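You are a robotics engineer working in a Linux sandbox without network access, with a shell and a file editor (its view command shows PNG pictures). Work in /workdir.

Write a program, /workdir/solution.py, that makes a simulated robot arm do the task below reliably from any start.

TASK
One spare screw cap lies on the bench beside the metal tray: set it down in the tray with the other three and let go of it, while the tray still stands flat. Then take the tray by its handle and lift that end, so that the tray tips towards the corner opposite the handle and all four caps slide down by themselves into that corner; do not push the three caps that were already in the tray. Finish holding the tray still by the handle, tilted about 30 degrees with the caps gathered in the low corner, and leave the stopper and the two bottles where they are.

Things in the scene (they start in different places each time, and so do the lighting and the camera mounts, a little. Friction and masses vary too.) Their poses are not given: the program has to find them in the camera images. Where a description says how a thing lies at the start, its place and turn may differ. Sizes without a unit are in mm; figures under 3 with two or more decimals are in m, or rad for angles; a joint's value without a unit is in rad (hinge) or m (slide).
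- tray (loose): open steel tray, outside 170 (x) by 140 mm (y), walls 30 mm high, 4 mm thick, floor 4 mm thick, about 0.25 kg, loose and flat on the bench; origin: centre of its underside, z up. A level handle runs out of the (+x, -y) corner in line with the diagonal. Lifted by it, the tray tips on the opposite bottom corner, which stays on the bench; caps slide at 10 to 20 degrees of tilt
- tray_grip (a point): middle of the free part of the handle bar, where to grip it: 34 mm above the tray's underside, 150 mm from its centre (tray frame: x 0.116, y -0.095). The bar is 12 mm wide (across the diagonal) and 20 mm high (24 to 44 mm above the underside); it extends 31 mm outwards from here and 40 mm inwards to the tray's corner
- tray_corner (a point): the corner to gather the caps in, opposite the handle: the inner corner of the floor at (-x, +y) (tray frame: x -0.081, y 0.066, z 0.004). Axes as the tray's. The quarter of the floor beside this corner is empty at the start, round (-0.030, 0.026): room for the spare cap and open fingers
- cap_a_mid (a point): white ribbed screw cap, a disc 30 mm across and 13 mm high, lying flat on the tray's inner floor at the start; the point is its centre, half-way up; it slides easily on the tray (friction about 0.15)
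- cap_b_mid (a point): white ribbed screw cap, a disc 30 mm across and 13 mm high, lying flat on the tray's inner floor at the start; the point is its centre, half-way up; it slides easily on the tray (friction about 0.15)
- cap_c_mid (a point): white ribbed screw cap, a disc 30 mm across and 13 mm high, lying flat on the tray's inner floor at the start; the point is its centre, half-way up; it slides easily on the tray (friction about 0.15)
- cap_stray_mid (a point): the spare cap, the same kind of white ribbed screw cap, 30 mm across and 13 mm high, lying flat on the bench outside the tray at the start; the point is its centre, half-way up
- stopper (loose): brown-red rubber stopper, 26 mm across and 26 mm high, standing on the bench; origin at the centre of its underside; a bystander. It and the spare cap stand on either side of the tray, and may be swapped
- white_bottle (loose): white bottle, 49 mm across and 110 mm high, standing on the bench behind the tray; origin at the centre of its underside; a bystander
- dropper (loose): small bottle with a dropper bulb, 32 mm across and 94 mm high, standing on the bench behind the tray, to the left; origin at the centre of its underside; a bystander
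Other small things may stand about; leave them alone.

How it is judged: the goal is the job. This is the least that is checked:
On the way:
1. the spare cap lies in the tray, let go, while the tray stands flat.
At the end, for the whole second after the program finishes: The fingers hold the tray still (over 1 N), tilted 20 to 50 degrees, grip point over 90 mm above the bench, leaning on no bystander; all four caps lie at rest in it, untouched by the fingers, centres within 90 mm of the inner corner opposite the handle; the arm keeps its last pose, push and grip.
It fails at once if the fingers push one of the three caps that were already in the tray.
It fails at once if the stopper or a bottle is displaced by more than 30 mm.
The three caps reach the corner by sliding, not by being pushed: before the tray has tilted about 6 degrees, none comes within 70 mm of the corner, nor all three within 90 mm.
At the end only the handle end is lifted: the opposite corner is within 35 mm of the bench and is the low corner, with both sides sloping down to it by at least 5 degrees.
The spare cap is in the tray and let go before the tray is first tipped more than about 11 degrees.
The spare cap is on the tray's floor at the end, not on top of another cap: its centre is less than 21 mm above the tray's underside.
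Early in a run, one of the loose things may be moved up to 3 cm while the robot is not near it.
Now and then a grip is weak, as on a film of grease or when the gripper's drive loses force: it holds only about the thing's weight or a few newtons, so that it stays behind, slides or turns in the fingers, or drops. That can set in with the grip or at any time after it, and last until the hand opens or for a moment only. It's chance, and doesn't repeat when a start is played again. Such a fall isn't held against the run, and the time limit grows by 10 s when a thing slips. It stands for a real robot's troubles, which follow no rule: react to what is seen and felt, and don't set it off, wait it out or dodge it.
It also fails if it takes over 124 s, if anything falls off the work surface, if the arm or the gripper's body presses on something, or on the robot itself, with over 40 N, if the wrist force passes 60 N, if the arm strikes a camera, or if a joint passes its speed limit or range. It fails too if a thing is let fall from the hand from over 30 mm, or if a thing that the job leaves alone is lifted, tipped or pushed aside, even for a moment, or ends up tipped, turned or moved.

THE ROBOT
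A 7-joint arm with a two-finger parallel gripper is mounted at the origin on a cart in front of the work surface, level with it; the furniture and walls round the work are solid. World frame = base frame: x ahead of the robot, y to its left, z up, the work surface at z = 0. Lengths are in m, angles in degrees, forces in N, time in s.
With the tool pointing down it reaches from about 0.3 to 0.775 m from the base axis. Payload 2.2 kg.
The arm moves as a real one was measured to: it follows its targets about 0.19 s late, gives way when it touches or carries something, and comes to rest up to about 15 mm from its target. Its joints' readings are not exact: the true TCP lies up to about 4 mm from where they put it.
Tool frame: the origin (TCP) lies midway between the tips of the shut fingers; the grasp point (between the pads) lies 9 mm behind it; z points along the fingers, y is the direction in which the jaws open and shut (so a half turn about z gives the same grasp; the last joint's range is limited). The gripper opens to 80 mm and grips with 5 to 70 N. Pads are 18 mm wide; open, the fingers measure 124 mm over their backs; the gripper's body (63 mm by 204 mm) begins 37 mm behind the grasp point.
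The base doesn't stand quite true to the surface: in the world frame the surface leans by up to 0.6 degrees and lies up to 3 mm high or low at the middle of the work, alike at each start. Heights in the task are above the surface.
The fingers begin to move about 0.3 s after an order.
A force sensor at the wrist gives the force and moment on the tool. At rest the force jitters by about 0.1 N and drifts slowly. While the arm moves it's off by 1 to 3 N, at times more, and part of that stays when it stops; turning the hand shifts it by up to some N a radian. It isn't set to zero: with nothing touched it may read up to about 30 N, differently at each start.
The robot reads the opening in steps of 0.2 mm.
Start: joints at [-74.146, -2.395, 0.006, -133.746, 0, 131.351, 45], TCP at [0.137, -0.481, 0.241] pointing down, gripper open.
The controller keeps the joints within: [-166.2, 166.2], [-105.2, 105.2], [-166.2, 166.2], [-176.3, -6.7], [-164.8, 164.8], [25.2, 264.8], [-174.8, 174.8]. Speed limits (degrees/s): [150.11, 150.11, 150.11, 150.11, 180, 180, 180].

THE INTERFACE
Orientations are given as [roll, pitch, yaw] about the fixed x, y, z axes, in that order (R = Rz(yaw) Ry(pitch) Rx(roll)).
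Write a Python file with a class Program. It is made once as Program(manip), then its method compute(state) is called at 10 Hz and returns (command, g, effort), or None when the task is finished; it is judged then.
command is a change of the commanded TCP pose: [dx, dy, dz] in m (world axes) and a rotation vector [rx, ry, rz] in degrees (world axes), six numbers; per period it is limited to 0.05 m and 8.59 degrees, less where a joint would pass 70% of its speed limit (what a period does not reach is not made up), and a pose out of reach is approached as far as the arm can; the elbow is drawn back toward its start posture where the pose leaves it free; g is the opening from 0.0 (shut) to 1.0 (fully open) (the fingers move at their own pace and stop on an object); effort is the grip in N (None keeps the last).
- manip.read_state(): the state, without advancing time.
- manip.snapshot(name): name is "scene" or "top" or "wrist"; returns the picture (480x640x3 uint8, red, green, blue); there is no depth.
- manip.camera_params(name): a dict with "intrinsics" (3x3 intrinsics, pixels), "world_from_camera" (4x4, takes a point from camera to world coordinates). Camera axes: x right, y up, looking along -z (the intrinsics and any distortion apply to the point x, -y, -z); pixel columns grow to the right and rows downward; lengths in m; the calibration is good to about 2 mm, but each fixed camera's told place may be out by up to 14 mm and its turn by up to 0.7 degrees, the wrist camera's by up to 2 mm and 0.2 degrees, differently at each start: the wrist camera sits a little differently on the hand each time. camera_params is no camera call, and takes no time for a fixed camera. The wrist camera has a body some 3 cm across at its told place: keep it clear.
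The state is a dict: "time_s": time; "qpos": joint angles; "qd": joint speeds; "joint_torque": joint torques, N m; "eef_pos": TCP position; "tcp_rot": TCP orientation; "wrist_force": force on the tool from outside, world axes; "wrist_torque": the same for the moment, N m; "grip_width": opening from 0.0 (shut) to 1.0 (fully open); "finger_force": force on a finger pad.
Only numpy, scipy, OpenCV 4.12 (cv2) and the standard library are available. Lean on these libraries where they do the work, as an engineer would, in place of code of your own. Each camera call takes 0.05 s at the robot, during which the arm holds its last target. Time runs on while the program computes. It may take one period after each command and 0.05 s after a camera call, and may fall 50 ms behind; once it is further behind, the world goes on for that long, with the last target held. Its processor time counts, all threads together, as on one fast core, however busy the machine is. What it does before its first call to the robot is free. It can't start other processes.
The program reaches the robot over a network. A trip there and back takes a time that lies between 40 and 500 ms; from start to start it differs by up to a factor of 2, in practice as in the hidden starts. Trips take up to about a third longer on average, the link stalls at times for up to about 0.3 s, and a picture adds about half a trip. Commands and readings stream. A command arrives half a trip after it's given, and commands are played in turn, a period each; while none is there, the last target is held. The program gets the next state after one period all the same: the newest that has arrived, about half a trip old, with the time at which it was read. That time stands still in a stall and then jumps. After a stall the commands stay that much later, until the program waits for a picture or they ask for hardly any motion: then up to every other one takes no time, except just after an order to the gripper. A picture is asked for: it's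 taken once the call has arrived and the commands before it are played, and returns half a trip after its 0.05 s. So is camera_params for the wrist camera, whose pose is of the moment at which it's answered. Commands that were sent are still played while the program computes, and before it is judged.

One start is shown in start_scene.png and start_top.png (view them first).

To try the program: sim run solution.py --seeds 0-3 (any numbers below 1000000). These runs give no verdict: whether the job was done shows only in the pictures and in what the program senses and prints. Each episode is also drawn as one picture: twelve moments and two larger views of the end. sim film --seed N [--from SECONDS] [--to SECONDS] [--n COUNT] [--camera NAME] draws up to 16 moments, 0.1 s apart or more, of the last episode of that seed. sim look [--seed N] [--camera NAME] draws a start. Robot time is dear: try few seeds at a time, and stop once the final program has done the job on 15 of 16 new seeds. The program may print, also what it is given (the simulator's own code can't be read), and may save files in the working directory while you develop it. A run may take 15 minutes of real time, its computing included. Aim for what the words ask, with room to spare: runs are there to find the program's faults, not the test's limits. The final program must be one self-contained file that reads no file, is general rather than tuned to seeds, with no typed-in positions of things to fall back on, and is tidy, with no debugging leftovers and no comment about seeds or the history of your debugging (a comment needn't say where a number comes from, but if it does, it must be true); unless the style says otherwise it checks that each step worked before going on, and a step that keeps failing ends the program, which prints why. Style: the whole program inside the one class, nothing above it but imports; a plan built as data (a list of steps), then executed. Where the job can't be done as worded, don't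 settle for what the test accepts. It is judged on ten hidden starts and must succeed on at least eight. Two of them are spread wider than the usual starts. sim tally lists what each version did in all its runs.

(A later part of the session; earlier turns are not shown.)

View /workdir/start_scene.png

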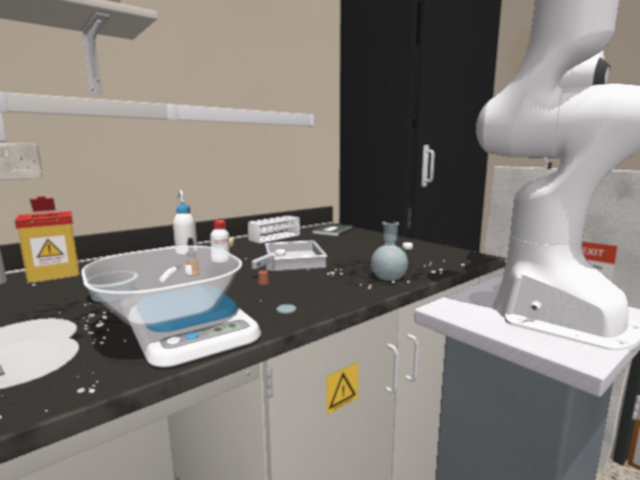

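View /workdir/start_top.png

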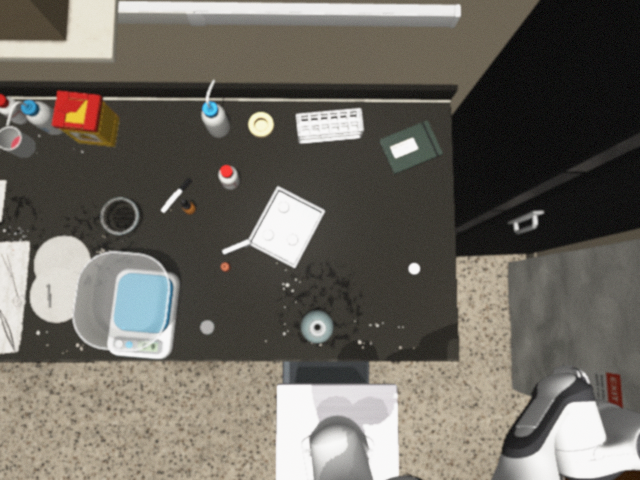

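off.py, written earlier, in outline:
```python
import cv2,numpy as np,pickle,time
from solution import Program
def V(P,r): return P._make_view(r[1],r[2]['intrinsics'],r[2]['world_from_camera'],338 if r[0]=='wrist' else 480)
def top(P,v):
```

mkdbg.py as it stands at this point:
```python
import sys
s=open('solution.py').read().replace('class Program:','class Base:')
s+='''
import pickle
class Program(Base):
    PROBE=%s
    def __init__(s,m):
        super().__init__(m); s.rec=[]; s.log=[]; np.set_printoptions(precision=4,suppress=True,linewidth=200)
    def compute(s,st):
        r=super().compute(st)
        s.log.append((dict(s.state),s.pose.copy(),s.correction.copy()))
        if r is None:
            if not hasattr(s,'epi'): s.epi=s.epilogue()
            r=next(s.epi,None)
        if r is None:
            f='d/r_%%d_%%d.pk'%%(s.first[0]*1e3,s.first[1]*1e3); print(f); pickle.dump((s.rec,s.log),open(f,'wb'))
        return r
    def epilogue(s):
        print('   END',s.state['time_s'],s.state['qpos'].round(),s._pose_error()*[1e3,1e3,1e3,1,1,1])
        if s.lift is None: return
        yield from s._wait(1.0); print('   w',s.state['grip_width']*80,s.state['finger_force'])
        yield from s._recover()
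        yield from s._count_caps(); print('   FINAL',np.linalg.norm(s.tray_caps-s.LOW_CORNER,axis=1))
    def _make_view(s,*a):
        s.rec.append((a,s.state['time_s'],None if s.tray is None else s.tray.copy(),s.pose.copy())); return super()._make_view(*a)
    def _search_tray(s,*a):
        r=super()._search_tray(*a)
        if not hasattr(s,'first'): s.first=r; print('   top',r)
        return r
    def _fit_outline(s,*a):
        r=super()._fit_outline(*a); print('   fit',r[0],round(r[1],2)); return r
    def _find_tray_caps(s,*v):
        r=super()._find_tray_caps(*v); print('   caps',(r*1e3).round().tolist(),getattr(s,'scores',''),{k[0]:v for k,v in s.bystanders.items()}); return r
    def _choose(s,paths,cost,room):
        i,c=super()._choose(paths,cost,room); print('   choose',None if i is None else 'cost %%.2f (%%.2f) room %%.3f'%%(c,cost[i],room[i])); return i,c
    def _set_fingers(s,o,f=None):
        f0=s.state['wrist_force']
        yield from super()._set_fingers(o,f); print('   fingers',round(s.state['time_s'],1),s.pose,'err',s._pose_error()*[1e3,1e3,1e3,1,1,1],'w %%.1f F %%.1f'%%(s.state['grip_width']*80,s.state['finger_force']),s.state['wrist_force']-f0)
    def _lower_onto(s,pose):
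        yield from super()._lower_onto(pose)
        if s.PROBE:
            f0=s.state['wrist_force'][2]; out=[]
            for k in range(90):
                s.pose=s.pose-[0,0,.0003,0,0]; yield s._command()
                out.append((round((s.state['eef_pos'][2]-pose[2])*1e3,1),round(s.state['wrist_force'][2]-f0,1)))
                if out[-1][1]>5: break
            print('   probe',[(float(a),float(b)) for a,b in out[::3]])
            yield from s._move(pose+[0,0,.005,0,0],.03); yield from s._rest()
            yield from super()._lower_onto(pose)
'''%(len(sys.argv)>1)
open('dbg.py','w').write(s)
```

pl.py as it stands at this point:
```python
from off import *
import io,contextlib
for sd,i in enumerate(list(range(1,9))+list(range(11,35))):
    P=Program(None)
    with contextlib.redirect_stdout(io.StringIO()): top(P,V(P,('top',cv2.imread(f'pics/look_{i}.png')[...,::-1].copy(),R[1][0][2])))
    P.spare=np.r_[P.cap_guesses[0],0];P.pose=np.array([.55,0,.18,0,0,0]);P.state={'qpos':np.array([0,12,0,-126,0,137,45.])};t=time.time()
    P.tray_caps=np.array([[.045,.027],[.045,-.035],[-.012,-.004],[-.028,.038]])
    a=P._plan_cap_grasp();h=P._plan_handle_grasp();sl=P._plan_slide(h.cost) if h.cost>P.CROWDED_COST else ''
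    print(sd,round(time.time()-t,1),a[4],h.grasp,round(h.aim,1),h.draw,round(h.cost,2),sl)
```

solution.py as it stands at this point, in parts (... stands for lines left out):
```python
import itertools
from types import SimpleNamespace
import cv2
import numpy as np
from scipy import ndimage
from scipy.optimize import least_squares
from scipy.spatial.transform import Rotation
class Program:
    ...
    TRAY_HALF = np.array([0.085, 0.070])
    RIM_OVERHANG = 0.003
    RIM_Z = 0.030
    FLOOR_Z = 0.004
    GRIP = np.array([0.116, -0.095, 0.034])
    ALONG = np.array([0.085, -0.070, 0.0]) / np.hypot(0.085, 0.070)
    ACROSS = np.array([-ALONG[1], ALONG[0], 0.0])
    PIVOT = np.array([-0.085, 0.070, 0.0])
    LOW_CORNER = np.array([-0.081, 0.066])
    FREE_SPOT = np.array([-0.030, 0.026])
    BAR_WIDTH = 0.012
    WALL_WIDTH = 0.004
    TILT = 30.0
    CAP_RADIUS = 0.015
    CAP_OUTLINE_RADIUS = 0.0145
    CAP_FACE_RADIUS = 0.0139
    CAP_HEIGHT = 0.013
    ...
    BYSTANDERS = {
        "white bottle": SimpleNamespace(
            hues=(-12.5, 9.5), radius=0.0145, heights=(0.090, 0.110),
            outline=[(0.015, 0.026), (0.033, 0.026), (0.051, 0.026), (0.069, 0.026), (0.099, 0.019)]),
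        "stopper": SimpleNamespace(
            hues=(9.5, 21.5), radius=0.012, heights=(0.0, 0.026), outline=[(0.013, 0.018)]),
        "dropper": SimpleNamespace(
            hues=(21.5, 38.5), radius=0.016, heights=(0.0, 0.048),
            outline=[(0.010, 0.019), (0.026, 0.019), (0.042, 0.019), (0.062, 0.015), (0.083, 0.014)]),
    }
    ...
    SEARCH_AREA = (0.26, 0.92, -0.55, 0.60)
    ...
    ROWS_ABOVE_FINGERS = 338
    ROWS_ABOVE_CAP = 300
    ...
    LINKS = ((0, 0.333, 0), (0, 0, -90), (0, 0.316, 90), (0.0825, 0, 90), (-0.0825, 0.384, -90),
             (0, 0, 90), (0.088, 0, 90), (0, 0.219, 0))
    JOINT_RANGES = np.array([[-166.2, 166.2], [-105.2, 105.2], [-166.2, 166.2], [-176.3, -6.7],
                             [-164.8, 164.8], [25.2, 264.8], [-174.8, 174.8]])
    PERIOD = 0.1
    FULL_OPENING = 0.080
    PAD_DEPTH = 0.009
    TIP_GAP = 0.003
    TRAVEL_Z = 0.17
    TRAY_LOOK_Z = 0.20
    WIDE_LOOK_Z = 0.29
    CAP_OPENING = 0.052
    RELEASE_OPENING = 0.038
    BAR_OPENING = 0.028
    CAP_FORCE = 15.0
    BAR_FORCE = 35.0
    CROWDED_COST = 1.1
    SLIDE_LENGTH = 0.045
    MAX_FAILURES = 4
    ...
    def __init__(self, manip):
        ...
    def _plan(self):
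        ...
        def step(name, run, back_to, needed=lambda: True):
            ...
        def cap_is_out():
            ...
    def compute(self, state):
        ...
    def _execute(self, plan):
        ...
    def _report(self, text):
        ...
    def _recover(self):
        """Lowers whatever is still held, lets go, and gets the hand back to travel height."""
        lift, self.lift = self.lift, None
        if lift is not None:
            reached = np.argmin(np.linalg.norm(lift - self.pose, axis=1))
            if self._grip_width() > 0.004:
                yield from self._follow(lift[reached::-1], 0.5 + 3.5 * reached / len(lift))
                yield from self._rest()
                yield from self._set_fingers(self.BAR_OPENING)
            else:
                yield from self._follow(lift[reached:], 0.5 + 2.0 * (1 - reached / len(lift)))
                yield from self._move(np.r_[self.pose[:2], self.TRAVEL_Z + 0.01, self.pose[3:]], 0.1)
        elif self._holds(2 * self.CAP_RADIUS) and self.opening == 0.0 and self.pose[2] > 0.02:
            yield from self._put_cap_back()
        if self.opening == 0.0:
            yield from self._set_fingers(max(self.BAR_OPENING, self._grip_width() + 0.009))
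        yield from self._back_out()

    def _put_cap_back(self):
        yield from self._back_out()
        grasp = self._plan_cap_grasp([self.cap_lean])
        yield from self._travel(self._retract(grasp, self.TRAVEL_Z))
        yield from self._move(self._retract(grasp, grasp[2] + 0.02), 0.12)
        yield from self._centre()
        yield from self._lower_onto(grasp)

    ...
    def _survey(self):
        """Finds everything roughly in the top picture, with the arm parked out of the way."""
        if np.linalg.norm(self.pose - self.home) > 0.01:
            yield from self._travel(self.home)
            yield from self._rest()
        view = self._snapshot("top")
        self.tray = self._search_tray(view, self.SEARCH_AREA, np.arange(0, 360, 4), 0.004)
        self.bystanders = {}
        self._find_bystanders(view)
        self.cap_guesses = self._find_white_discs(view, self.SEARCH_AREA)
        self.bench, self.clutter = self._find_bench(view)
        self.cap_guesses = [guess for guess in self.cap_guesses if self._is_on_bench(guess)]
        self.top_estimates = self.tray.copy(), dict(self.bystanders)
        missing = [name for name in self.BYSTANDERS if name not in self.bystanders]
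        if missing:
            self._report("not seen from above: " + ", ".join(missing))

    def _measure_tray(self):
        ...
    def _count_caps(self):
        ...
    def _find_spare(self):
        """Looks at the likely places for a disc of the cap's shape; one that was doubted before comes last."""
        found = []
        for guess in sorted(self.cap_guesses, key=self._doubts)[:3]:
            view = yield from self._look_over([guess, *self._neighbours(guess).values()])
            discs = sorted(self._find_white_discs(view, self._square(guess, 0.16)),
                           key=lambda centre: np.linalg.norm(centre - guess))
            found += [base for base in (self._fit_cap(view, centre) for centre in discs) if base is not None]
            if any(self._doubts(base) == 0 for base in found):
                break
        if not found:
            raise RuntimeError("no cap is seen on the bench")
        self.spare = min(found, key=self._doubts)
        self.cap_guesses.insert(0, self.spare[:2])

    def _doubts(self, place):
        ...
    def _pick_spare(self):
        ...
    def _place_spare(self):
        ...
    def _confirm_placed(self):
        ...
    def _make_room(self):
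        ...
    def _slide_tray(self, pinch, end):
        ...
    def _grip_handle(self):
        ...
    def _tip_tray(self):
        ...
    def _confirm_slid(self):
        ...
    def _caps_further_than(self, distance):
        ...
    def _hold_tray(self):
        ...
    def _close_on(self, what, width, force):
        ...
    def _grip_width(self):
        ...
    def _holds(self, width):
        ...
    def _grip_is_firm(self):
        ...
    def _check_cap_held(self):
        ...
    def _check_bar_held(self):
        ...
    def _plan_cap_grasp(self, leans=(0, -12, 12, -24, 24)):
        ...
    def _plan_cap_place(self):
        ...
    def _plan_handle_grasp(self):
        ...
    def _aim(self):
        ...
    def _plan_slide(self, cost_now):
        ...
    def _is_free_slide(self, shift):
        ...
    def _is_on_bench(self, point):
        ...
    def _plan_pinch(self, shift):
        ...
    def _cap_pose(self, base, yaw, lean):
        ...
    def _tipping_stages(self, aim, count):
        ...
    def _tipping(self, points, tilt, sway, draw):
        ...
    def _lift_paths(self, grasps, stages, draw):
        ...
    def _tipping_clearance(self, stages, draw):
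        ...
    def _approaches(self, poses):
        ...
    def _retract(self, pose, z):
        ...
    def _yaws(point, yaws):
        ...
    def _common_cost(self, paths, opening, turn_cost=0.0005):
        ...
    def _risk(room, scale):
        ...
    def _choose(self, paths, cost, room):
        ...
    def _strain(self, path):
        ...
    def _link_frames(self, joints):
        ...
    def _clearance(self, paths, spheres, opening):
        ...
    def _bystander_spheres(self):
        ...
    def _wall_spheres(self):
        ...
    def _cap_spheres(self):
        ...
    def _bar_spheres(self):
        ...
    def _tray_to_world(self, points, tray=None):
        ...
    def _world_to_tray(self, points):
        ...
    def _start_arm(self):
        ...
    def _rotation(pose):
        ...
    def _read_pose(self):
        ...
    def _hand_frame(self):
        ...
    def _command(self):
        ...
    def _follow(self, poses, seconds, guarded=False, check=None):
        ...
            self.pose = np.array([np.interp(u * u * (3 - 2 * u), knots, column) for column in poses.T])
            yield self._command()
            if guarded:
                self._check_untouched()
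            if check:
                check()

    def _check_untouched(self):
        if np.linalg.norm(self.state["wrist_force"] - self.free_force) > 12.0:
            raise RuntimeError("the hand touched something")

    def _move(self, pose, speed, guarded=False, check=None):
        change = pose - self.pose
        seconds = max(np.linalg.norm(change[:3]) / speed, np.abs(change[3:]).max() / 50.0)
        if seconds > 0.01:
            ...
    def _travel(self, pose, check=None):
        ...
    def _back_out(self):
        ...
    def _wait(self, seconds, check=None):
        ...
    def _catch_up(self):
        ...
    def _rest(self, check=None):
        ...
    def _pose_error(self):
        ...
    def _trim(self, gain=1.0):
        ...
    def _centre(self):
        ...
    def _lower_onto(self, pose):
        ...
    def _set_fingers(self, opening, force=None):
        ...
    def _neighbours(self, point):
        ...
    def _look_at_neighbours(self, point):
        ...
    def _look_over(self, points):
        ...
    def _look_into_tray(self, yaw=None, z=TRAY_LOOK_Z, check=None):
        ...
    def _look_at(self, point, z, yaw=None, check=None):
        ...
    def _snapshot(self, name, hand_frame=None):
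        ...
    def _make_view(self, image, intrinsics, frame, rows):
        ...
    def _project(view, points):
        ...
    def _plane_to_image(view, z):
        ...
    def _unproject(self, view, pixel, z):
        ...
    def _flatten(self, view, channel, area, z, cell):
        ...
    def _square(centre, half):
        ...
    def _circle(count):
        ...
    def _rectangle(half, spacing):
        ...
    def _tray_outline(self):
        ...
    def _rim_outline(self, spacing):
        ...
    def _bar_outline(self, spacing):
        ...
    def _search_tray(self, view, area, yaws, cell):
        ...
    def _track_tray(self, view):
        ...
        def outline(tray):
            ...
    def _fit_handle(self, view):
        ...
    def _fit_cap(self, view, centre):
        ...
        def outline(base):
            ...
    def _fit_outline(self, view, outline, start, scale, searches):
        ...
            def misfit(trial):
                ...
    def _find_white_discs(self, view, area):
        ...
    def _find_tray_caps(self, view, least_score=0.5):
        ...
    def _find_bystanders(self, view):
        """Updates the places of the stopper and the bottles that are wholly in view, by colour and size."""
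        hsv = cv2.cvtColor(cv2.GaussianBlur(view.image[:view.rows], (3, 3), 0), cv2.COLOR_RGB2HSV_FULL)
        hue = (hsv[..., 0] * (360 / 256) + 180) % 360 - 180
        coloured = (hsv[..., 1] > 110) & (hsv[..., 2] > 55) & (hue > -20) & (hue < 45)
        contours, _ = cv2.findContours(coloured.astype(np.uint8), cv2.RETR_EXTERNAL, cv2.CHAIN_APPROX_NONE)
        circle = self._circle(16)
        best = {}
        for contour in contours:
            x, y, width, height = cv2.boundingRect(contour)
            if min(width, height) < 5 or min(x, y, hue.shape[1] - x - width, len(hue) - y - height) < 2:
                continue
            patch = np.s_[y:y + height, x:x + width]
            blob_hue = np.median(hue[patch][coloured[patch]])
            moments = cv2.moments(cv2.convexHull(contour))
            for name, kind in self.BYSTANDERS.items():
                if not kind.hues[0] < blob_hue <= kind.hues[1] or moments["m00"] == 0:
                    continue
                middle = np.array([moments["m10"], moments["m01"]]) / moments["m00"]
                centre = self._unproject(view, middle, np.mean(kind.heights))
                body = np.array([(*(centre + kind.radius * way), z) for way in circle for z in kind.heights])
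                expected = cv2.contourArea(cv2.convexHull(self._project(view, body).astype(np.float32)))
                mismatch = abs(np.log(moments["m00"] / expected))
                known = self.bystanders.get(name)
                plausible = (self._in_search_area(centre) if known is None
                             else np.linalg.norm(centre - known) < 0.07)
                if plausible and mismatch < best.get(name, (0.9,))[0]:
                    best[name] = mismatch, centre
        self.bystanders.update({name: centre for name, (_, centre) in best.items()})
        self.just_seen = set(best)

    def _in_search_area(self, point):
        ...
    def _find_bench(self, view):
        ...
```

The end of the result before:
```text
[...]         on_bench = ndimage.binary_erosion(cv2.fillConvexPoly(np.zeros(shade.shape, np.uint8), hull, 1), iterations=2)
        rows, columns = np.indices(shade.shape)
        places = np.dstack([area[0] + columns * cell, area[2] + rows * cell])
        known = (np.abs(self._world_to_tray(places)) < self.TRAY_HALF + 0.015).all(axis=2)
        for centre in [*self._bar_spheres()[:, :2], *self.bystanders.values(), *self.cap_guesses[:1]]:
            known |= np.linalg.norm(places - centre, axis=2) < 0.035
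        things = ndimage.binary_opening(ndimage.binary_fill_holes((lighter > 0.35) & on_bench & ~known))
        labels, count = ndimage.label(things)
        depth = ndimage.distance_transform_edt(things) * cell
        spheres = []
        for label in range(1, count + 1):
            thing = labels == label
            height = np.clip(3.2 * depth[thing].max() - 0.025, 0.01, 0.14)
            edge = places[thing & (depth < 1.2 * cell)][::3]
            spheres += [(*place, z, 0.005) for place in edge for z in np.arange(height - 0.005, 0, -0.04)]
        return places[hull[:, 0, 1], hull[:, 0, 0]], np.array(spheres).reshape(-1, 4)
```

```bash
cd /workdir; python3 - <<'E'
s=open('solution.py').read()
def rep(a,b):
    global s
    assert s.count(a)==1,(s.count(a),a)
    s=s.replace(a,b)
rep("        self.cap_guesses = [guess for guess in self.cap_guesses if self._is_on_bench(guess)]\n","        self.cap_guesses.sort(key=lambda guess: not self._is_on_bench(guess))\n")
rep("        self.cap_guesses.insert(0, self.spare[:2])\n","        others = [guess for guess in self.cap_guesses if np.linalg.norm(guess - self.spare[:2]) > 0.04]\n        self.cap_guesses = [self.spare[:2], *others]\n")
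open('solution.py','w').write(s)
E
python3 mkdbg.py
mk(){ sed 's/^class Program(Base)/class Dbg(Base)/' dbg.py > $1; cat >> $1 <<E
class Program(Dbg):
    n=0;m=0
    def _command(s):
        c,g,f=super()._command()
        if $2 and s.spare_handled and s.opening==0 and s.lift is None and s.pose[2]>.175 and s.n<16:
            s.n+=1
            if s.n>10: g=.45
        if s.lift is not None and s.pose[2]>$4 and s.m<6:
            s.m+=1
            if $3: g=.28
            else: f=5
        return c,g,f
E
}
mk inj1.py True True 0.11; mk inj2.py True False 0.09
(sim run inj1.py --seeds 6; sim run inj2.py --seeds 13; sim run inj1.py --seeds 14) > b2.out;  grep -E "^seed.*(ran|fail|stop)|peaks| s\]|END|FINAL|Error|drawn" b2.out | cut -c1-170
for s in $(seq 40 69); do sim look --seed $s --camera top; done | sed 's/picture: //' > looks.txt
cat > o2.py <<'E'
from off import *
import io,contextlib
o=[]
for f in open('looks.txt').read().split():
    P=Program(None)
    with contextlib.redirect_stdout(io.StringIO()): o.append(top(P,V(P,('top',cv2.imread(f)[...,::-1].copy(),R[1][0][2]))))
    P.spare=np.r_[P.cap_guesses[0],0];P.pose=np.array([.55,0,.18,0,0,0]);P.state={'qpos':np.array([0,12,0,-126,0,137,45.])}
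    P.tray_caps=np.array([[.045,.027],[.045,-.035],[-.012,-.004]])
    a=P._plan_cap_grasp();P.cap_lean=a[4];P._plan_cap_place();h=P._plan_handle_grasp();sl=P._plan_slide(h.cost) is not None if h.cost>P.CROWDED_COST else ''
    print(len(o)+39,len(P.bystanders),a[4],None if h.grasp is None else h.grasp[4],round(h.cost,2),h.draw,sl,end=' | ')
cv2.imwrite('m.png',np.vstack([np.hstack(o[i:i+5]) for i in range(0,30,5)]))
E
python3 o2.py
```

View /workdir/m.png

```text
seed 6: ran (80.03 s, 1.1 s of it while the program computed)
  peaks (forces smoothed over 0.04 s; joint_speed as a share of its limit): {'wrist_N': 6.74, 'joint_speed': 0.45}
    [  0.7 s] survey the bench: done
    [  6.2 s] measure the tray: done
    [  9.2 s] find the spare cap: done
    [ 22.0 s] pick up the spare cap: done
    [ 24.0 s] set the cap in the tray: failed, the cap is not between the fingers
    [ 26.9 s] see if the cap fell in: done
    [ 26.9 s] see to room at the handle: done
    [ 37.2 s] grip the handle: done
    [ 40.5 s] tip the tray: failed, the grip on the handle is weak
    [ 49.7 s] measure the tray again: done
    [ 49.7 s] see to room at the handle: done
    [ 58.4 s] grip the handle: done
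    [ 65.9 s] tip the tray: done
    [ 66.4 s] check that the caps slid: done
    [ 67.9 s] hold the tray still: done
       END 67.9083 [   1.   15.   10. -125.   30.  121.   88.] [-0.8907 -0.1793  1.01   -0.1385  0.3233 -0.1997]
       FINAL [0.0201 0.0474 0.0755 0.0477]
seed 6 drawn, picture: /workdir/pics/film_22_6.png
seed 13: ran (84.89 s, 0.97 s of it while the program computed)
  peaks (forces smoothed over 0.04 s; joint_speed as a share of its limit): {'wrist_N': 8.04, 'joint_speed': 0.3}
    [  1.0 s] survey the bench: done
    [  6.3 s] measure the tray: done
    [ 10.3 s] find the spare cap: done
    [ 22.8 s] pick up the spare cap: done
    [ 25.4 s] set the cap in the tray: failed, the cap is not between the fingers
    [ 28.7 s] see if the cap fell in: done
    [ 28.7 s] see to room at the handle: done
    [ 37.8 s] grip the handle: done
    [ 40.6 s] tip the tray: failed, the grip on the handle is weak
    [ 49.9 s] measure the tray again: done
    [ 49.9 s] see to room at the handle: done
    [ 58.8 s] the grip on the handle is weak: gripping again
    [ 61.6 s] grip the handle: done
    [ 69.1 s] tip the tray: done
    [ 69.9 s] check that the caps slid: done
    [ 71.9 s] hold the tray still: done
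       END 71.8583 [ -29.   28.   16. -115.   35.   95.   76.] [1.4593 0.0842 1.1319 0.351  0.505  0.1394]
       FINAL [0.0472 0.0213 0.047  0.0637]
seed 13 drawn, picture: /workdir/pics/film_23_13.png
seed 14: ran (102.87 s, 1.42 s of it while the program computed)
  peaks (forces smoothed over 0.04 s; joint_speed as a share of its limit): {'wrist_N': 6.65, 'joint_speed': 0.44}
    [  1.1 s] survey the bench: done
    [  6.1 s] measure the tray: done
    [ 10.1 s] find the spare cap: done
    [ 22.9 s] pick up the spare cap: done
    [ 25.9 s] set the cap in the tray: failed, the cap is not between the fingers
    [ 29.6 s] see if the cap fell in: done
    [ 29.6 s] see to room at the handle: done
    [ 41.0 s] grip the handle: done
    [ 44.5 s] tip the tray: failed, the handle is not between the fingers
    [ 54.5 s] measure the tray again: failed, the tray is not seen
    [ 59.2 s] survey the bench: done
    [ 64.0 s] measure the tray: done
    [ 64.0 s] see to room at the handle: done
    [ 75.7 s] grip the handle: done
    [ 83.5 s] tip the tray: done
    [ 84.4 s] check that the caps slid: done
    [ 86.3 s] hold the tray still: done
       END 86.3167 [ -16.    6.   14. -143.   66.  155.  -67.] [ 0.0524  0.4255  3.3117  0.1657 -0.2206 -0.2057]
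       FINAL [0.0478 0.0475 0.0777 0.0214]
seed 14 drawn, picture: /workdir/pics/film_24_14.png
40 3 0.0 -30.0 0.5 0.0  | 41 3 0.0 0.0 0.03 0.0  | 42 3 0.0 -30.0 0.47 0.0  | 43 3 0.0 0.0 0.05 0.0  | 44 3 0.0 0.0 0.0 0.0  | 45 3 0.0 0.0 0.0 0.0  | 46 2 0.0 0.0 0.0 0.0  | 47 3 0.0 0.0 0.0 0.0  | 48 3 0.0 30.0 2.15 0.0 True | 49 3 0.0 0.0 0.0 0.0  | 50 3 0.0 None inf 0.0 True | 51 3 0.0 0.0 0.0 0.0  | 52 3 0.0 0.0 0.0 0.0  | 53 3 0.0 -10.0 0.09 0.0  | 54 2 0.0 0.0 0.0 0.0  | 55 3 0.0 0.0 0.16 0.0  | 56 3 0.0 20.0 0.82 0.0  | 57 3 0.0 0.0 0.04 0.0  | 58 3 0.0 0.0 0.66 0.015  | 59 3 0.0 -40.0 1.13 0.0 True | 60 3 0.0 -10.0 0.05 0.0  | 61 3 0.0 0.0 0.0 0.0  | 62 3 0.0 0.0 0.14 0.015  | 63 3 0.0 0.0 0.0 0.0  | 64 3 0.0 40.0 1.0 0.0  | 65 3 -12.0 0.0 0.0 0.0  | 66 3 0.0 0.0 0.0 0.0  | 67 3 0.0 0.0 0.01 0.0  | 68 3 0.0 -50.0 1.68 0.0 True | 69 3 0.0 -30.0 0.36 0.0  |
```

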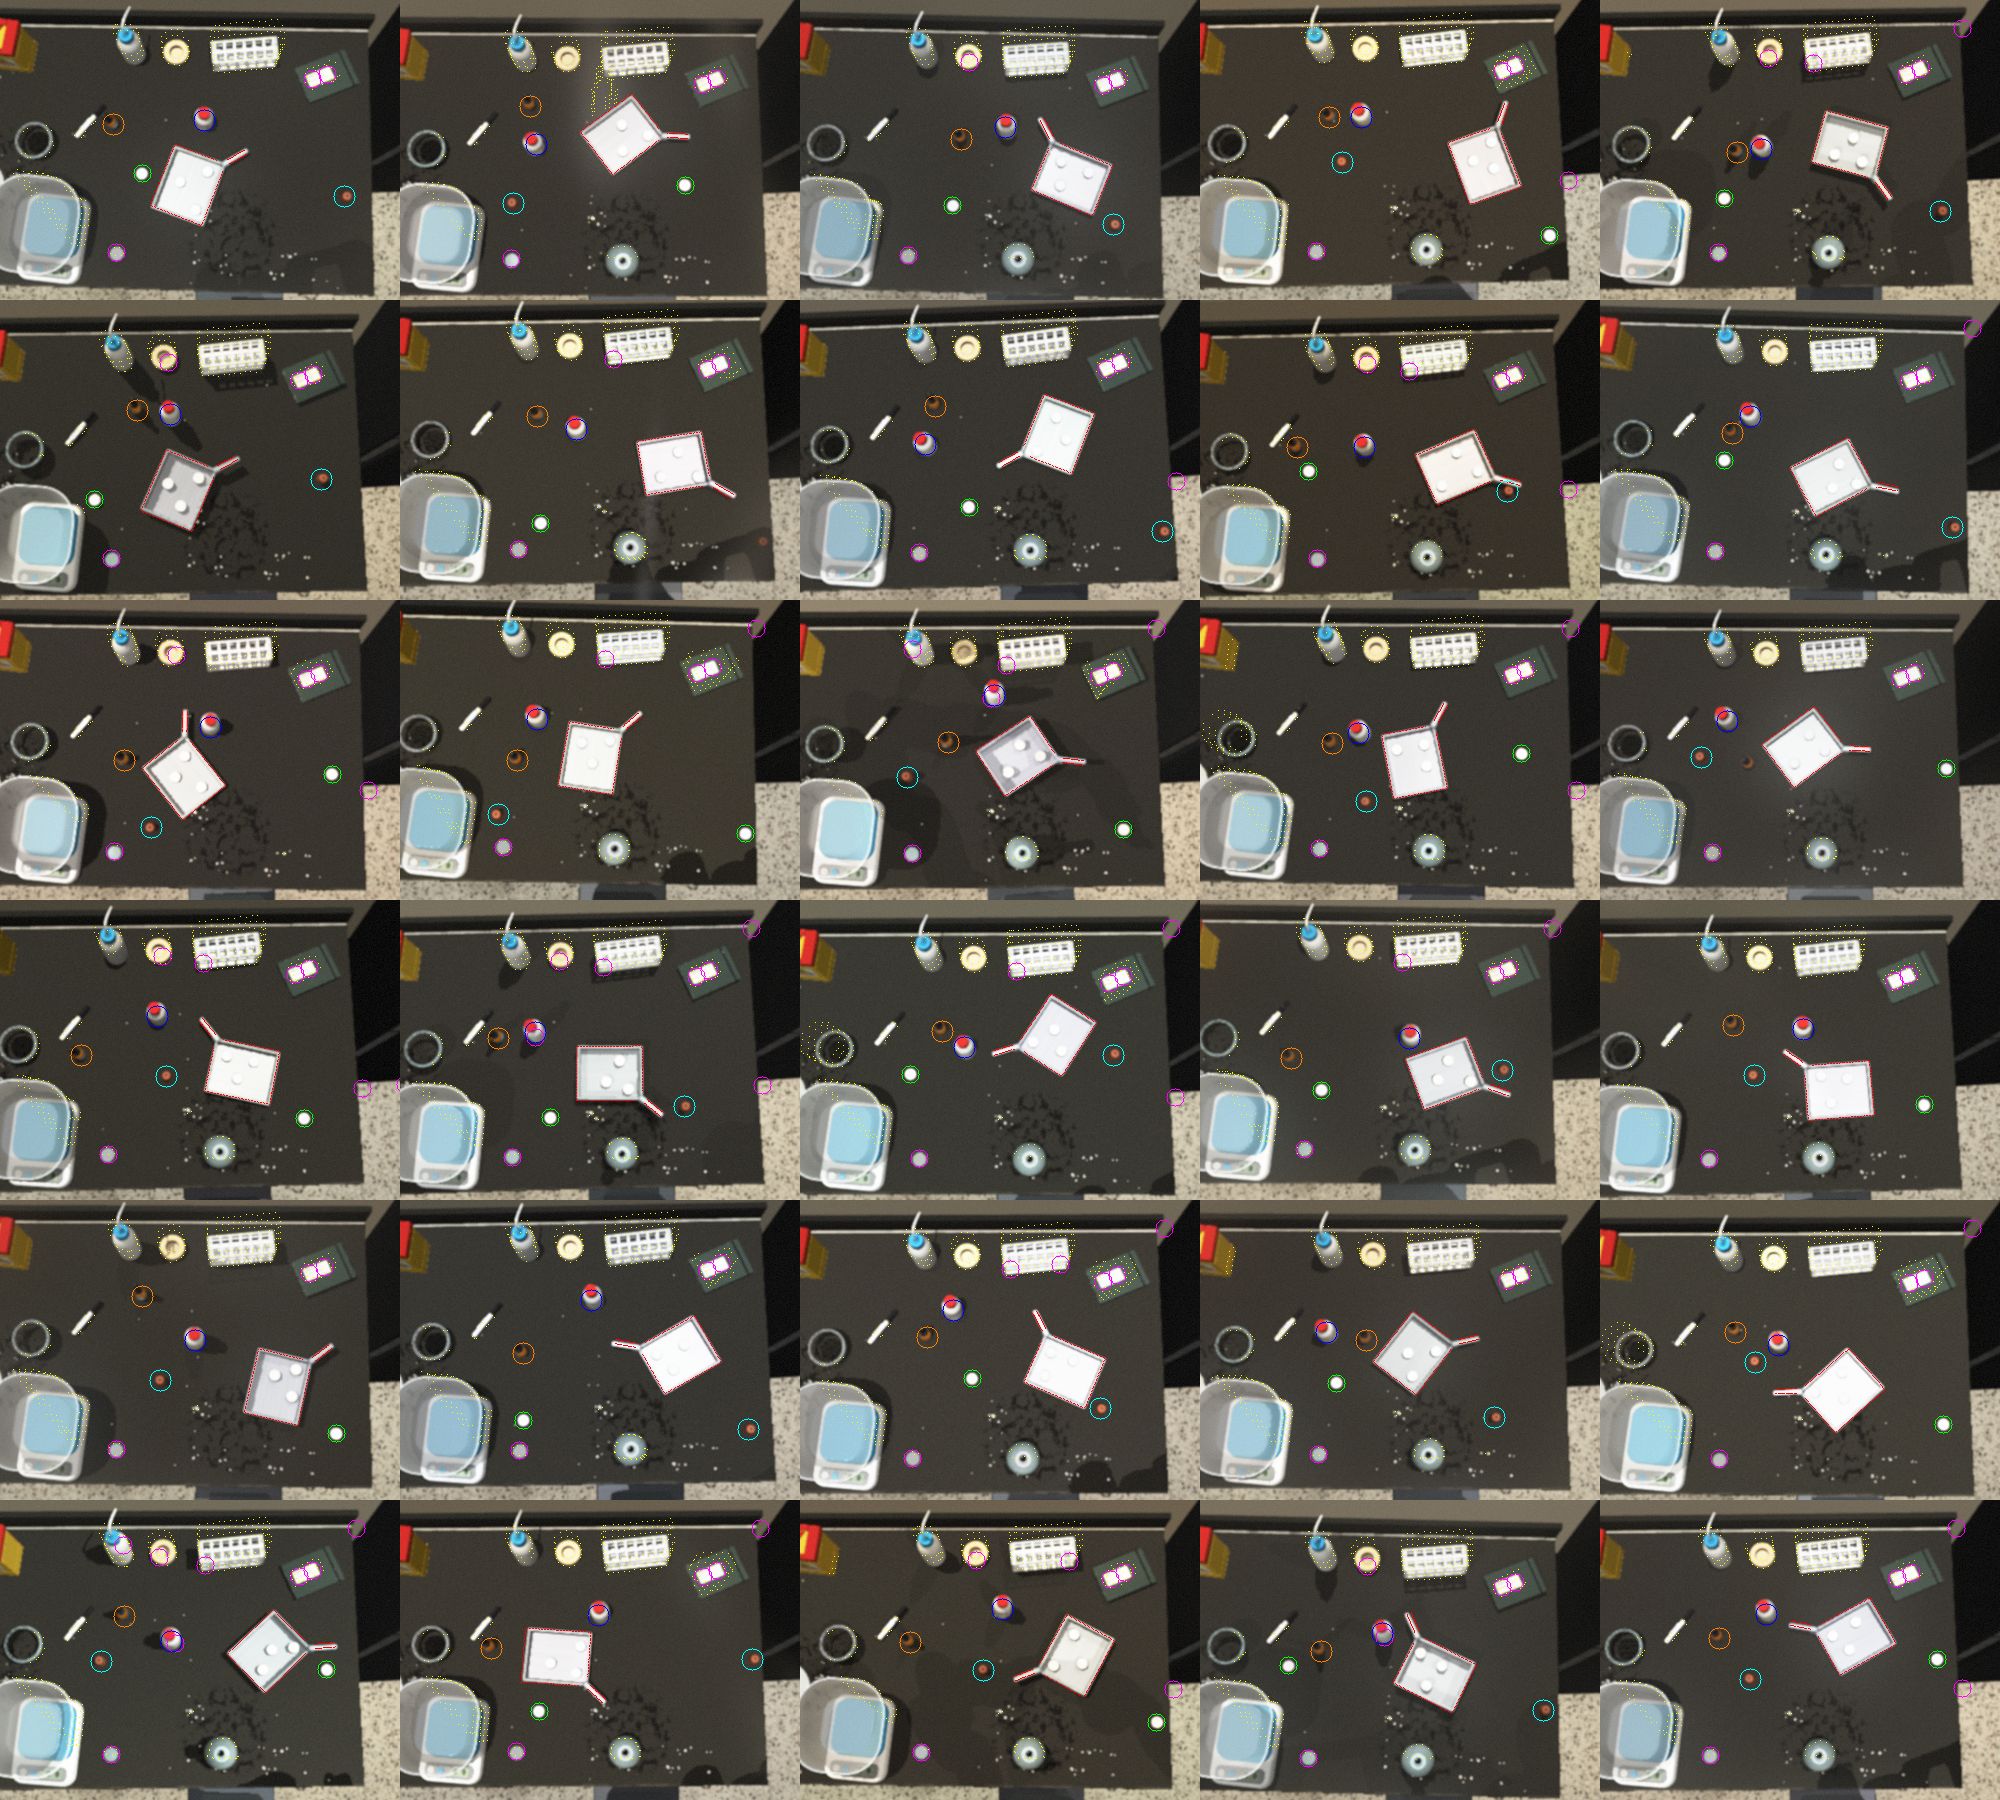

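```bash
cd /workdir; python3 - <<'E'
s=open('solution.py').read()
def rep(a,b):
    global s
    assert s.count(a)==1,(s.count(a),a)
    s=s.replace(a,b)
def between(a,b,new):
    global s
    i=s.index(a);j=s.index(b,i);s=s[:i]+new+s[j:]
between("        lift, self.lift = self.lift, None","        elif self._holds(2","""        if self.lift is not None:
            yield from self._undo_lift()
""")
rep("    def _put_cap_back",'''    def _undo_lift(self):
        """Takes the handle back down for as long as it is held; an empty hand leaves by the top of the lift."""
        lift, self.lift = self.lift, None
        index = np.argmin(np.linalg.norm(lift - self.pose, axis=1))
        yield from self._rest()
        while index > 0 and self._grip_width() > self.BAR_WIDTH / 2 and not self._is_touching():
            index -= 1
            self.pose = lift[index]
            yield self._command()
        yield from self._rest()
        yield from self._set_fingers(self.BAR_OPENING)
        if index > 0:
            yield from self._follow(lift[index:], 0.5 + 2.0 * (1 - index / len(lift)))
            yield from self._move(np.r_[self.pose[:2], self.TRAVEL_Z + 0.01, self.pose[3:]], 0.1)

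    def _put_cap_back''')
rep('''    def _check_untouched(self):
        if np.linalg.norm(self.state["wrist_force"] - self.free_force) > 12.0:
''','''    def _is_touching(self):
        return np.linalg.norm(self.state["wrist_force"] - self.free_force) > 12.0

    def _check_untouched(self):
        if self._is_touching():
''')
rep("while index > 0 and self._grip_width() > self.BAR_WIDTH / 2 and not self._is_touching():","while index > 0 and self._grip_width() > self.BAR_WIDTH / 2:")
rep('''    def _is_touching(self):
        return np.linalg.norm(self.state["wrist_force"] - self.free_force) > 12.0

    def _check_untouched(self):
        if self._is_touching():
''','''    def _check_untouched(self):
        if np.linalg.norm(self.state["wrist_force"] - self.free_force) > 12.0:
''')
rep("coloured = (hsv[..., 1] > 110) & (hsv[..., 2] > 55) &","saturation, value = hsv[..., 1] / 255, hsv[..., 2]\n        coloured = (saturation > 0.36) & (saturation * value > 28) &")
open('solution.py','w').write(s)
E
cat > o3.py <<'E'
from off import *
import glob,re,types
src=open('solution.py').read()
def mk(a):
    g={};exec(src.replace("(saturation > 0.36) & (saturation * value > 28)",a),g);return g['Program']
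fs=[f'pics/look_{i}.png' for i in list(range(1,9))+list(range(11,35))]+open('looks.txt').read().split()
recs=[pickle.load(open(f,'rb'))[0] for f in glob.glob('d/r_*.pk')+glob.glob('old2/r_*.pk')]
ref=None
for a in ("(saturation > 0.431) & (value > 55)","(saturation > 0.36) & (saturation * value > 28)","(saturation > 0.33) & (saturation * value > 26)","(saturation > 0.38) & (saturation * value > 24)"):
    Q=mk(a);o=[]
    for f in fs:
        P=Q(None);P._find_bystanders(V(P,('top',cv2.imread(f)[...,::-1].copy(),R[1][0][2])));o.append(P.bystanders)
    n=len(o);seen=0
    for rec in recs:
        P=Q(None);P._find_bystanders(P._make_view(*rec[0][0]));b=dict(P.bystanders)
        for r in rec[1:]:
            if r[3][2]<.19 or r[0][3]==480: continue
            P.bystanders=dict(b);P._find_bystanders(P._make_view(*r[0]));o.append({k:P.bystanders[k] for k in P.just_seen});seen+=len(P.just_seen)
    ref=ref or o
    print(a,'missing',[(i,list(x)) for i,x in enumerate(o[:n]) if len(x)<3],'wrist seen',seen,'max diff',np.sort([np.linalg.norm(x[k]-y[k]) for x,y in zip(o,ref) for k in x if k in y])[-4:])
E
python3 o3.py
```

```text
(saturation > 0.431) & (value > 55) missing [(38, ['white bottle', 'dropper'])] wrist seen 41 max diff [0. 0. 0. 0.]
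(saturation > 0.36) & (saturation * value > 28) missing [] wrist seen 40 max diff [0.0024 0.0024 0.0025 0.0026]
(saturation > 0.33) & (saturation * value > 26) missing [] wrist seen 40 max diff [0.0029 0.2578 0.266  0.2724]
(saturation > 0.38) & (saturation * value > 24) missing [] wrist seen 40 max diff [0.0019 0.002  0.0023 0.0025]
```

```bash
cd /workdir; python3 - <<'E'
s=open('solution.py').read()
def rep(a,b):
    global s
    assert s.count(a)==1,(s.count(a),a)
    s=s.replace(a,b)
rep('''                if plausible and mismatch < best.get(name, (0.9,))[0]:
                    best[name] = mismatch, centre''','''                merit = 3 * saturation[patch][coloured[patch]].mean() - mismatch
                if plausible and mismatch < 0.9 and merit > best.get(name, (0.0,))[0]:
                    best[name] = merit, centre''')
open('solution.py','w').write(s)
E
python3 o3.py; sed -i 's/(saturation > 0.36) & (saturation \* value > 28)/(saturation > 0.37) \& (saturation * value > 26)/' solution.py; python3 mkdbg.py
sed 's/^class Program(Base)/class Dbg(Base)/' dbg.py > inj1.py; cat >> inj1.py <<E
class Program(Dbg):
    n=0;m=0
    def _command(s):
        c,g,f=super()._command()
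        if s.spare_handled and s.opening==0 and s.lift is None and s.pose[2]>.171 and s.n<7:
            s.n+=1
            if s.n>1: g=.45
        if s.lift is not None and s.pose[2]>.12 and s.m<4:
            s.m+=1; g=.3
        return c,g,f
E
(sim run inj1.py --seeds 54; for s in 48 50 58; do sim run dbg.py --seeds $s; done) > b3.out;  grep -E "^seed.*(ran|fail|stop)|peaks|failed|weak|crowded|fell in|END|FINAL|Error|drawn|not seen" b3.out | cut -c1-170; grep "caps \[\[" b3.out | cut -c1-200
```

```text
(saturation > 0.431) & (value > 55) missing [(38, ['white bottle', 'dropper'])] wrist seen 41 max diff [0. 0. 0. 0.]
(saturation > 0.36) & (saturation * value > 28) missing [] wrist seen 40 max diff [0.0024 0.0024 0.0025 0.0026]
(saturation > 0.33) & (saturation * value > 26) missing [] wrist seen 40 max diff [0.0026 0.0026 0.0027 0.0029]
(saturation > 0.38) & (saturation * value > 24) missing [] wrist seen 40 max diff [0.0019 0.002  0.0023 0.0025]
seed 54: stopped at 43.55 s: the arm or the gripper's body pressed on something with over 40 N (gripper body/arm wrist3 on black_cabinet_c4) (43.55 s, 0.62 s of it while 
  peaks (forces smoothed over 0.04 s; joint_speed as a share of its limit): {'wrist_N': 41.04, 'joint_speed': 0.33}
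    [ 28.5 s] set the cap in the tray: failed, the cap is not between the fingers
    [ 36.3 s] see if the cap fell in: done
    [ 42.2 s] find the spare cap: failed, no cap is seen on the bench
seed 54 drawn, picture: /workdir/pics/film_25_54.png
seed 48: ran (92.82 s, 1.52 s of it while the program computed)
  peaks (forces smoothed over 0.04 s; joint_speed as a share of its limit): {'wrist_N': 2.15, 'joint_speed': 0.41}
    [ 44.2 s] the handle is crowded: sliding the tray aside
       END 79.75 [  12.   22.  -14. -119.  -31.  126.   -6.] [-4.2986  0.929   3.1856  0.2284  0.2288  0.198 ]
       FINAL [0.021  0.0478 0.0764 0.0466]
seed 48 drawn, picture: /workdir/pics/film_26_48.png
seed 50: ran (97.32 s, 1.5 s of it while the program computed)
  peaks (forces smoothed over 0.04 s; joint_speed as a share of its limit): {'wrist_N': 5.1, 'joint_speed': 0.71}
    [ 41.9 s] the handle is crowded: sliding the tray aside
       END 80.2833 [  16.   17.    4. -138. -153.  132.   32.] [-0.309   0.1277  3.3001  0.2711  0.0403 -0.1262]
       FINAL [0.0475 0.0635 0.0478 0.022 ]
seed 50 drawn, picture: /workdir/pics/film_27_50.png
seed 58: ran (80.38 s, 1.09 s of it while the program computed)
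  peaks (forces smoothed over 0.04 s; joint_speed as a share of its limit): {'wrist_N': 1.67, 'joint_speed': 0.4}
       END 67.2667 [   3.   10.  -10. -134.  -40.  130.   -5.] [-1.5303  1.5705  1.4529  0.3986  0.3084 -0.0018]
       FINAL [0.0211 0.0477 0.0462 0.0628]
seed 58 drawn, picture: /workdir/pics/film_28_58.png
       caps [[-45.0, -17.0], [42.0, -39.0], [35.0, 23.0]]  {'d': array([0.553 , 0.2433]), 's': array([0.5738, 0.3783]), 'w': array([0.6766, 0.3096])}
       caps [[-44.0, -16.0], [42.0, -38.0], [35.0, 23.0]]  {'d': array([0.5531, 0.2507]), 's': array([0.5673, 0.3808]), 'w': array([0.6687, 0.3145])}
       caps [[41.0, -38.0], [34.0, 23.0], [-45.0, -16.0]]  {'d': array([0.5457, 0.2539]), 's': array([0.5673, 0.3808]), 'w': array([0.6687, 0.3145])}
       caps [[21.0, 37.0], [-53.0, -33.0], [54.0, -34.0]]  {'s': array([ 0.4799, -0.1837]), 'd': array([0.6214, 0.3942]), 'w': array([0.6139, 0.2078])}
       caps [[-53.0, -33.0], [52.0, -34.0], [20.0, 37.0]]  {'s': array([ 0.4775, -0.1787]), 'd': array([0.6225, 0.3993]), 'w': array([0.613 , 0.2087])}
       caps [[-53.0, -33.0], [52.0, -34.0], [-27.0, 16.0], [20.0, 37.0]]  {'s': array([ 0.4776, -0.1794]), 'd': array([0.6225, 0.3993]), 'w': array([0.613 , 0.2087])}
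       caps [[-54.0, -34.0], [53.0, -34.0], [19.0, 37.0], [-28.0, 17.0]]  {'s': array([ 0.4776, -0.1794]), 'd': array([0.6225, 0.3993]), 'w': array([0.613 , 0.2087])}
       caps [[-67.0, 51.0], [-67.0, 20.0], [-66.0, -9.0], [-37.0, 51.0]]  {'s': array([ 0.4776, -0.1794]), 'd': array([0.6225, 0.3993]), 'w': array([0.613 , 0.2087])}
       caps [[-50.0, -20.0], [44.0, -37.0], [15.0, 19.0]]  {'s': array([0.373 , 0.2442]), 'd': array([0.557 , 0.3278]), 'w': array([0.635 , 0.0833])}
       caps [[45.0, -36.0], [-50.0, -20.0], [15.0, 19.0]]  {'s': array([0.3733, 0.2452]), 'd': array([0.557 , 0.3278]), 'w': array([0.6539, 0.0894])}
       caps [[45.0, -36.0], [-36.0, 11.0], [15.0, 19.0], [-49.0, -19.0]]  {'s': array([0.373 , 0.2462]), 'd': array([0.557 , 0.3278]), 'w': array([0.6565, 0.0924])}
       caps [[-35.0, 10.0], [45.0, -36.0], [16.0, 18.0], [-50.0, -21.0]]  {'s': array([0.3728, 0.2465]), 'd': array([0.557 , 0.3278]), 'w': array([0.6565, 0.0924])}
       caps [[-37.0, 20.0]]  {'s': array([0.3728, 0.2465]), 'd': array([0.554 , 0.3343]), 'w': array([0.6565, 0.0924])}
       caps [[-65.0, 21.0], [-36.0, 21.0], [-35.0, 51.0], [-65.0, 51.0]]  {'s': array([0.3728, 0.2465]), 'd': array([0.554 , 0.3343]), 'w': array([0.6565, 0.0924])}
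       caps [[-23.0, -9.0], [57.0, -43.0], [21.0, 30.0]]  {'s': array([ 0.5256, -0.1952]), 'd': array([0.5499, 0.382 ]), 'w': array([0.6075, 0.0635])}
       caps [[20.0, 31.0], [-24.0, -8.0], [56.0, -43.0]]  {'s': array([ 0.5233, -0.1966]), 'd': array([0.5595, 0.3909]), 'w': array([0.6075, 0.0635])}
       caps [[57.0, -44.0], [20.0, 31.0], [-24.0, -8.0], [-36.0, 22.0]]  {'s': array([ 0.5233, -0.1966]), 'd': array([0.5595, 0.3909]), 'w': array([0.6075, 0.0635])}
       caps [[-66.0, 51.0], [-66.0, 21.0], [-37.0, 51.0], [-37.0, 21.0]]  {'s': array([ 0.5182, -0.1944]), 'd': array([0.5595, 0.3909]), 'w': array([0.6075, 0.0635])}
```

View /workdir/pics/film_25_54.png

```bash
cd /workdir; awk '/^seed 54:/,/^seed 54 drawn/' b3.out | cut -c1-190; sim film --seed 54 --from 26.5 --to 30 --n 12 --camera top; python3 - <<'E'
import numpy as np
def ray(K,T,u):
    T=np.array(T);d=T[:3,:3]@np.array([(u[0]-K[1])/K[0],-(u[1]-K[2])/K[0],-1]);return T[:3,3],d/np.linalg.norm(d)
top=((502.3113,314.9087,243.1245),[[-0.0031,0.9894,-0.1449,0.3592],[-1,-0.0039,-0.0053,0.0818],[-0.0058,0.1448,0.9894,1.3569]])
sc=((385.1917,317.8948,239.7911),[[-0.6547,0.1382,-0.7432,-0.2779],[-0.7551,-0.1645,0.6346,0.7227],[-0.0345,0.9766,0.2121,0.271]])
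def tri(a,b):
    (o1,d1),(o2,d2)=ray(*top,a),ray(*sc,b);t=np.linalg.lstsq(np.c_[d1,-d2],o2-o1,rcond=None)[0];return (o1+t[0]*d1).round(3),(o2+t[1]*d2).round(3)
print('handle plate top',tri((560,220),(413,146)),'bottom',tri((524,231),(412.5,185)))
o,d=ray(*sc,(477,100));print(o,d)
for y in (-.3,-.4,-.5,-.6,-.7,-.8): print((o+d*(y-o[1])/d[1]).round(3))
for u in ((470,266),(543,264),(640,243)):
  o,d=ray(*top,u);print(u,[(o+d*(z-o[2])/d[2]).round(2) for z in (-.9,0,.3)])
E
```

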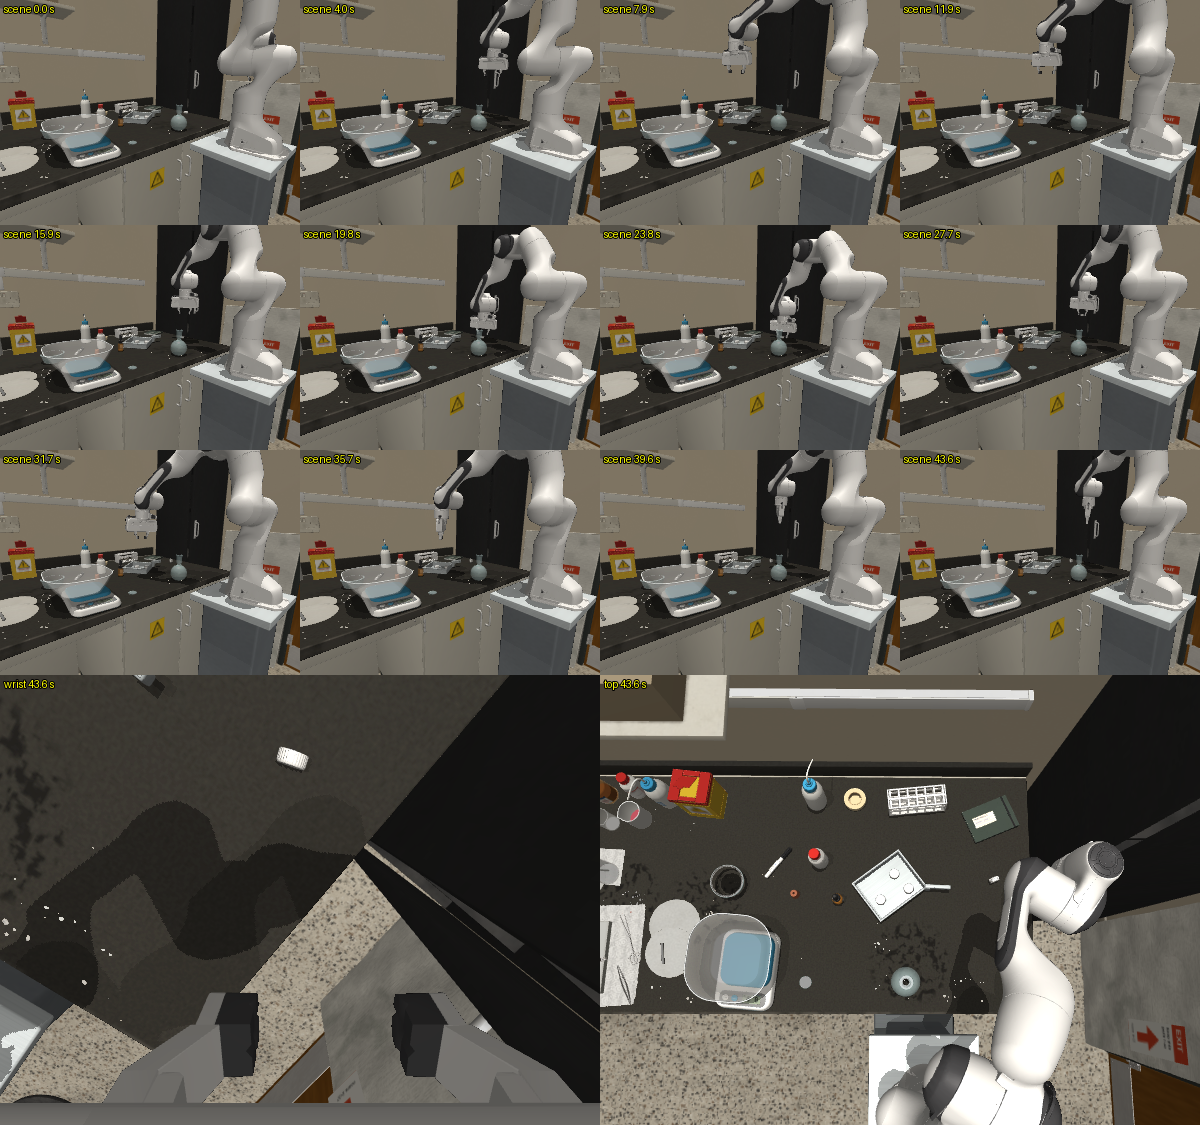

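```text
seed 54: stopped at 43.55 s: the arm or the gripper's body pressed on something with over 40 N (gripper body/arm wrist3 on black_cabinet_c4) (43.55 s, 0.62 s of it while the program computed
  peaks (forces smoothed over 0.04 s; joint_speed as a share of its limit): {'wrist_N': 41.04, 'joint_speed': 0.33}
  printed:
       top [  0.6     0.094   0.    308.   ]
    [  1.1 s] survey the bench: done
       fit [  0.5924   0.0939   0.0003 307.8131] 0.88
       caps [[-45.0, -17.0], [42.0, -39.0], [35.0, 23.0]]  {'d': array([0.553 , 0.2433]), 's': array([0.5738, 0.3783]), 'w': array([0.6766, 0.3096])}
    [ 10.0 s] measure the tray: done
       fit [ 0.5522 -0.2828 -0.0012] 1.0
    [ 14.4 s] find the spare cap: done
       choose cost 0.00 (0.00) room 0.134
       fit [ 0.554  -0.2776 -0.0027] 1.0
       fingers 24.2 [  0.554   -0.2776   0.0003 -70.       0.       0.    ] err [-0.2128 -0.7199 -0.5762 -0.295   0.1466  0.2483] w 29.4 F 15.0 [-0.2412 -0.3871  0.3379]
    [ 27.1 s] pick up the spare cap: done
       choose cost 1.09 (1.09) room 0.013
    [ 28.5 s] set the cap in the tray: failed, the cap is not between the fingers
       fingers 30.0 [  0.5933  -0.1195   0.1834 -11.9524   0.       0.    ] err [-14.0162   0.8531   7.2567  -0.8807   2.0418   1.6562] w 43.1 F 0.0 [ 1.0187 -0.1335  0.3445]
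       fit [  0.5899   0.0981   0.0006 307.7946] 0.89
       caps [[-44.0, -16.0], [42.0, -38.0], [35.0, 23.0]]  {'d': array([0.5531, 0.2507]), 's': array([0.5673, 0.3808]), 'w': array([0.6687, 0.3145])}
       fit [  0.589    0.0984   0.0007 308.2426] 0.81
       caps [[41.0, -38.0], [34.0, 23.0], [-45.0, -16.0]]  {'d': array([0.5457, 0.2539]), 's': array([0.5673, 0.3808]), 'w': array([0.6687, 0.3145])}
    [ 36.3 s] see if the cap fell in: done
    [ 42.2 s] find the spare cap: failed, no cap is seen on the bench
seed 54 drawn, picture: /workdir/pics/film_25_54.png
picture: /workdir/pics/part_1_54.png
handle plate top (array([ 0.563, -0.439,  0.293]), array([ 0.556, -0.444,  0.294])) bottom (array([ 0.563, -0.417,  0.157]), array([ 0.545, -0.43 ,  0.159]))
[-0.2779  0.7227  0.271 ] [ 0.45823502 -0.88171756  0.11222659]
[ 0.254 -0.3    0.401]
[ 0.306 -0.4    0.414]
[ 0.358 -0.5    0.427]
[ 0.41  -0.6    0.439]
[ 0.461 -0.7    0.452]
[ 0.513 -0.8    0.465]
(470, 266) [array([ 0.58, -0.6 , -0.9 ]), array([ 0.49, -0.33,  0.  ]), array([ 0.46, -0.24,  0.3 ])]
(543, 264) [array([ 0.59, -0.93, -0.9 ]), array([ 0.5 , -0.53,  0.  ]), array([ 0.47, -0.39,  0.3 ])]
(640, 243) [array([ 0.68, -1.38, -0.9 ]), array([ 0.55, -0.8 ,  0.  ]), array([ 0.51, -0.6 ,  0.3 ])]
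```

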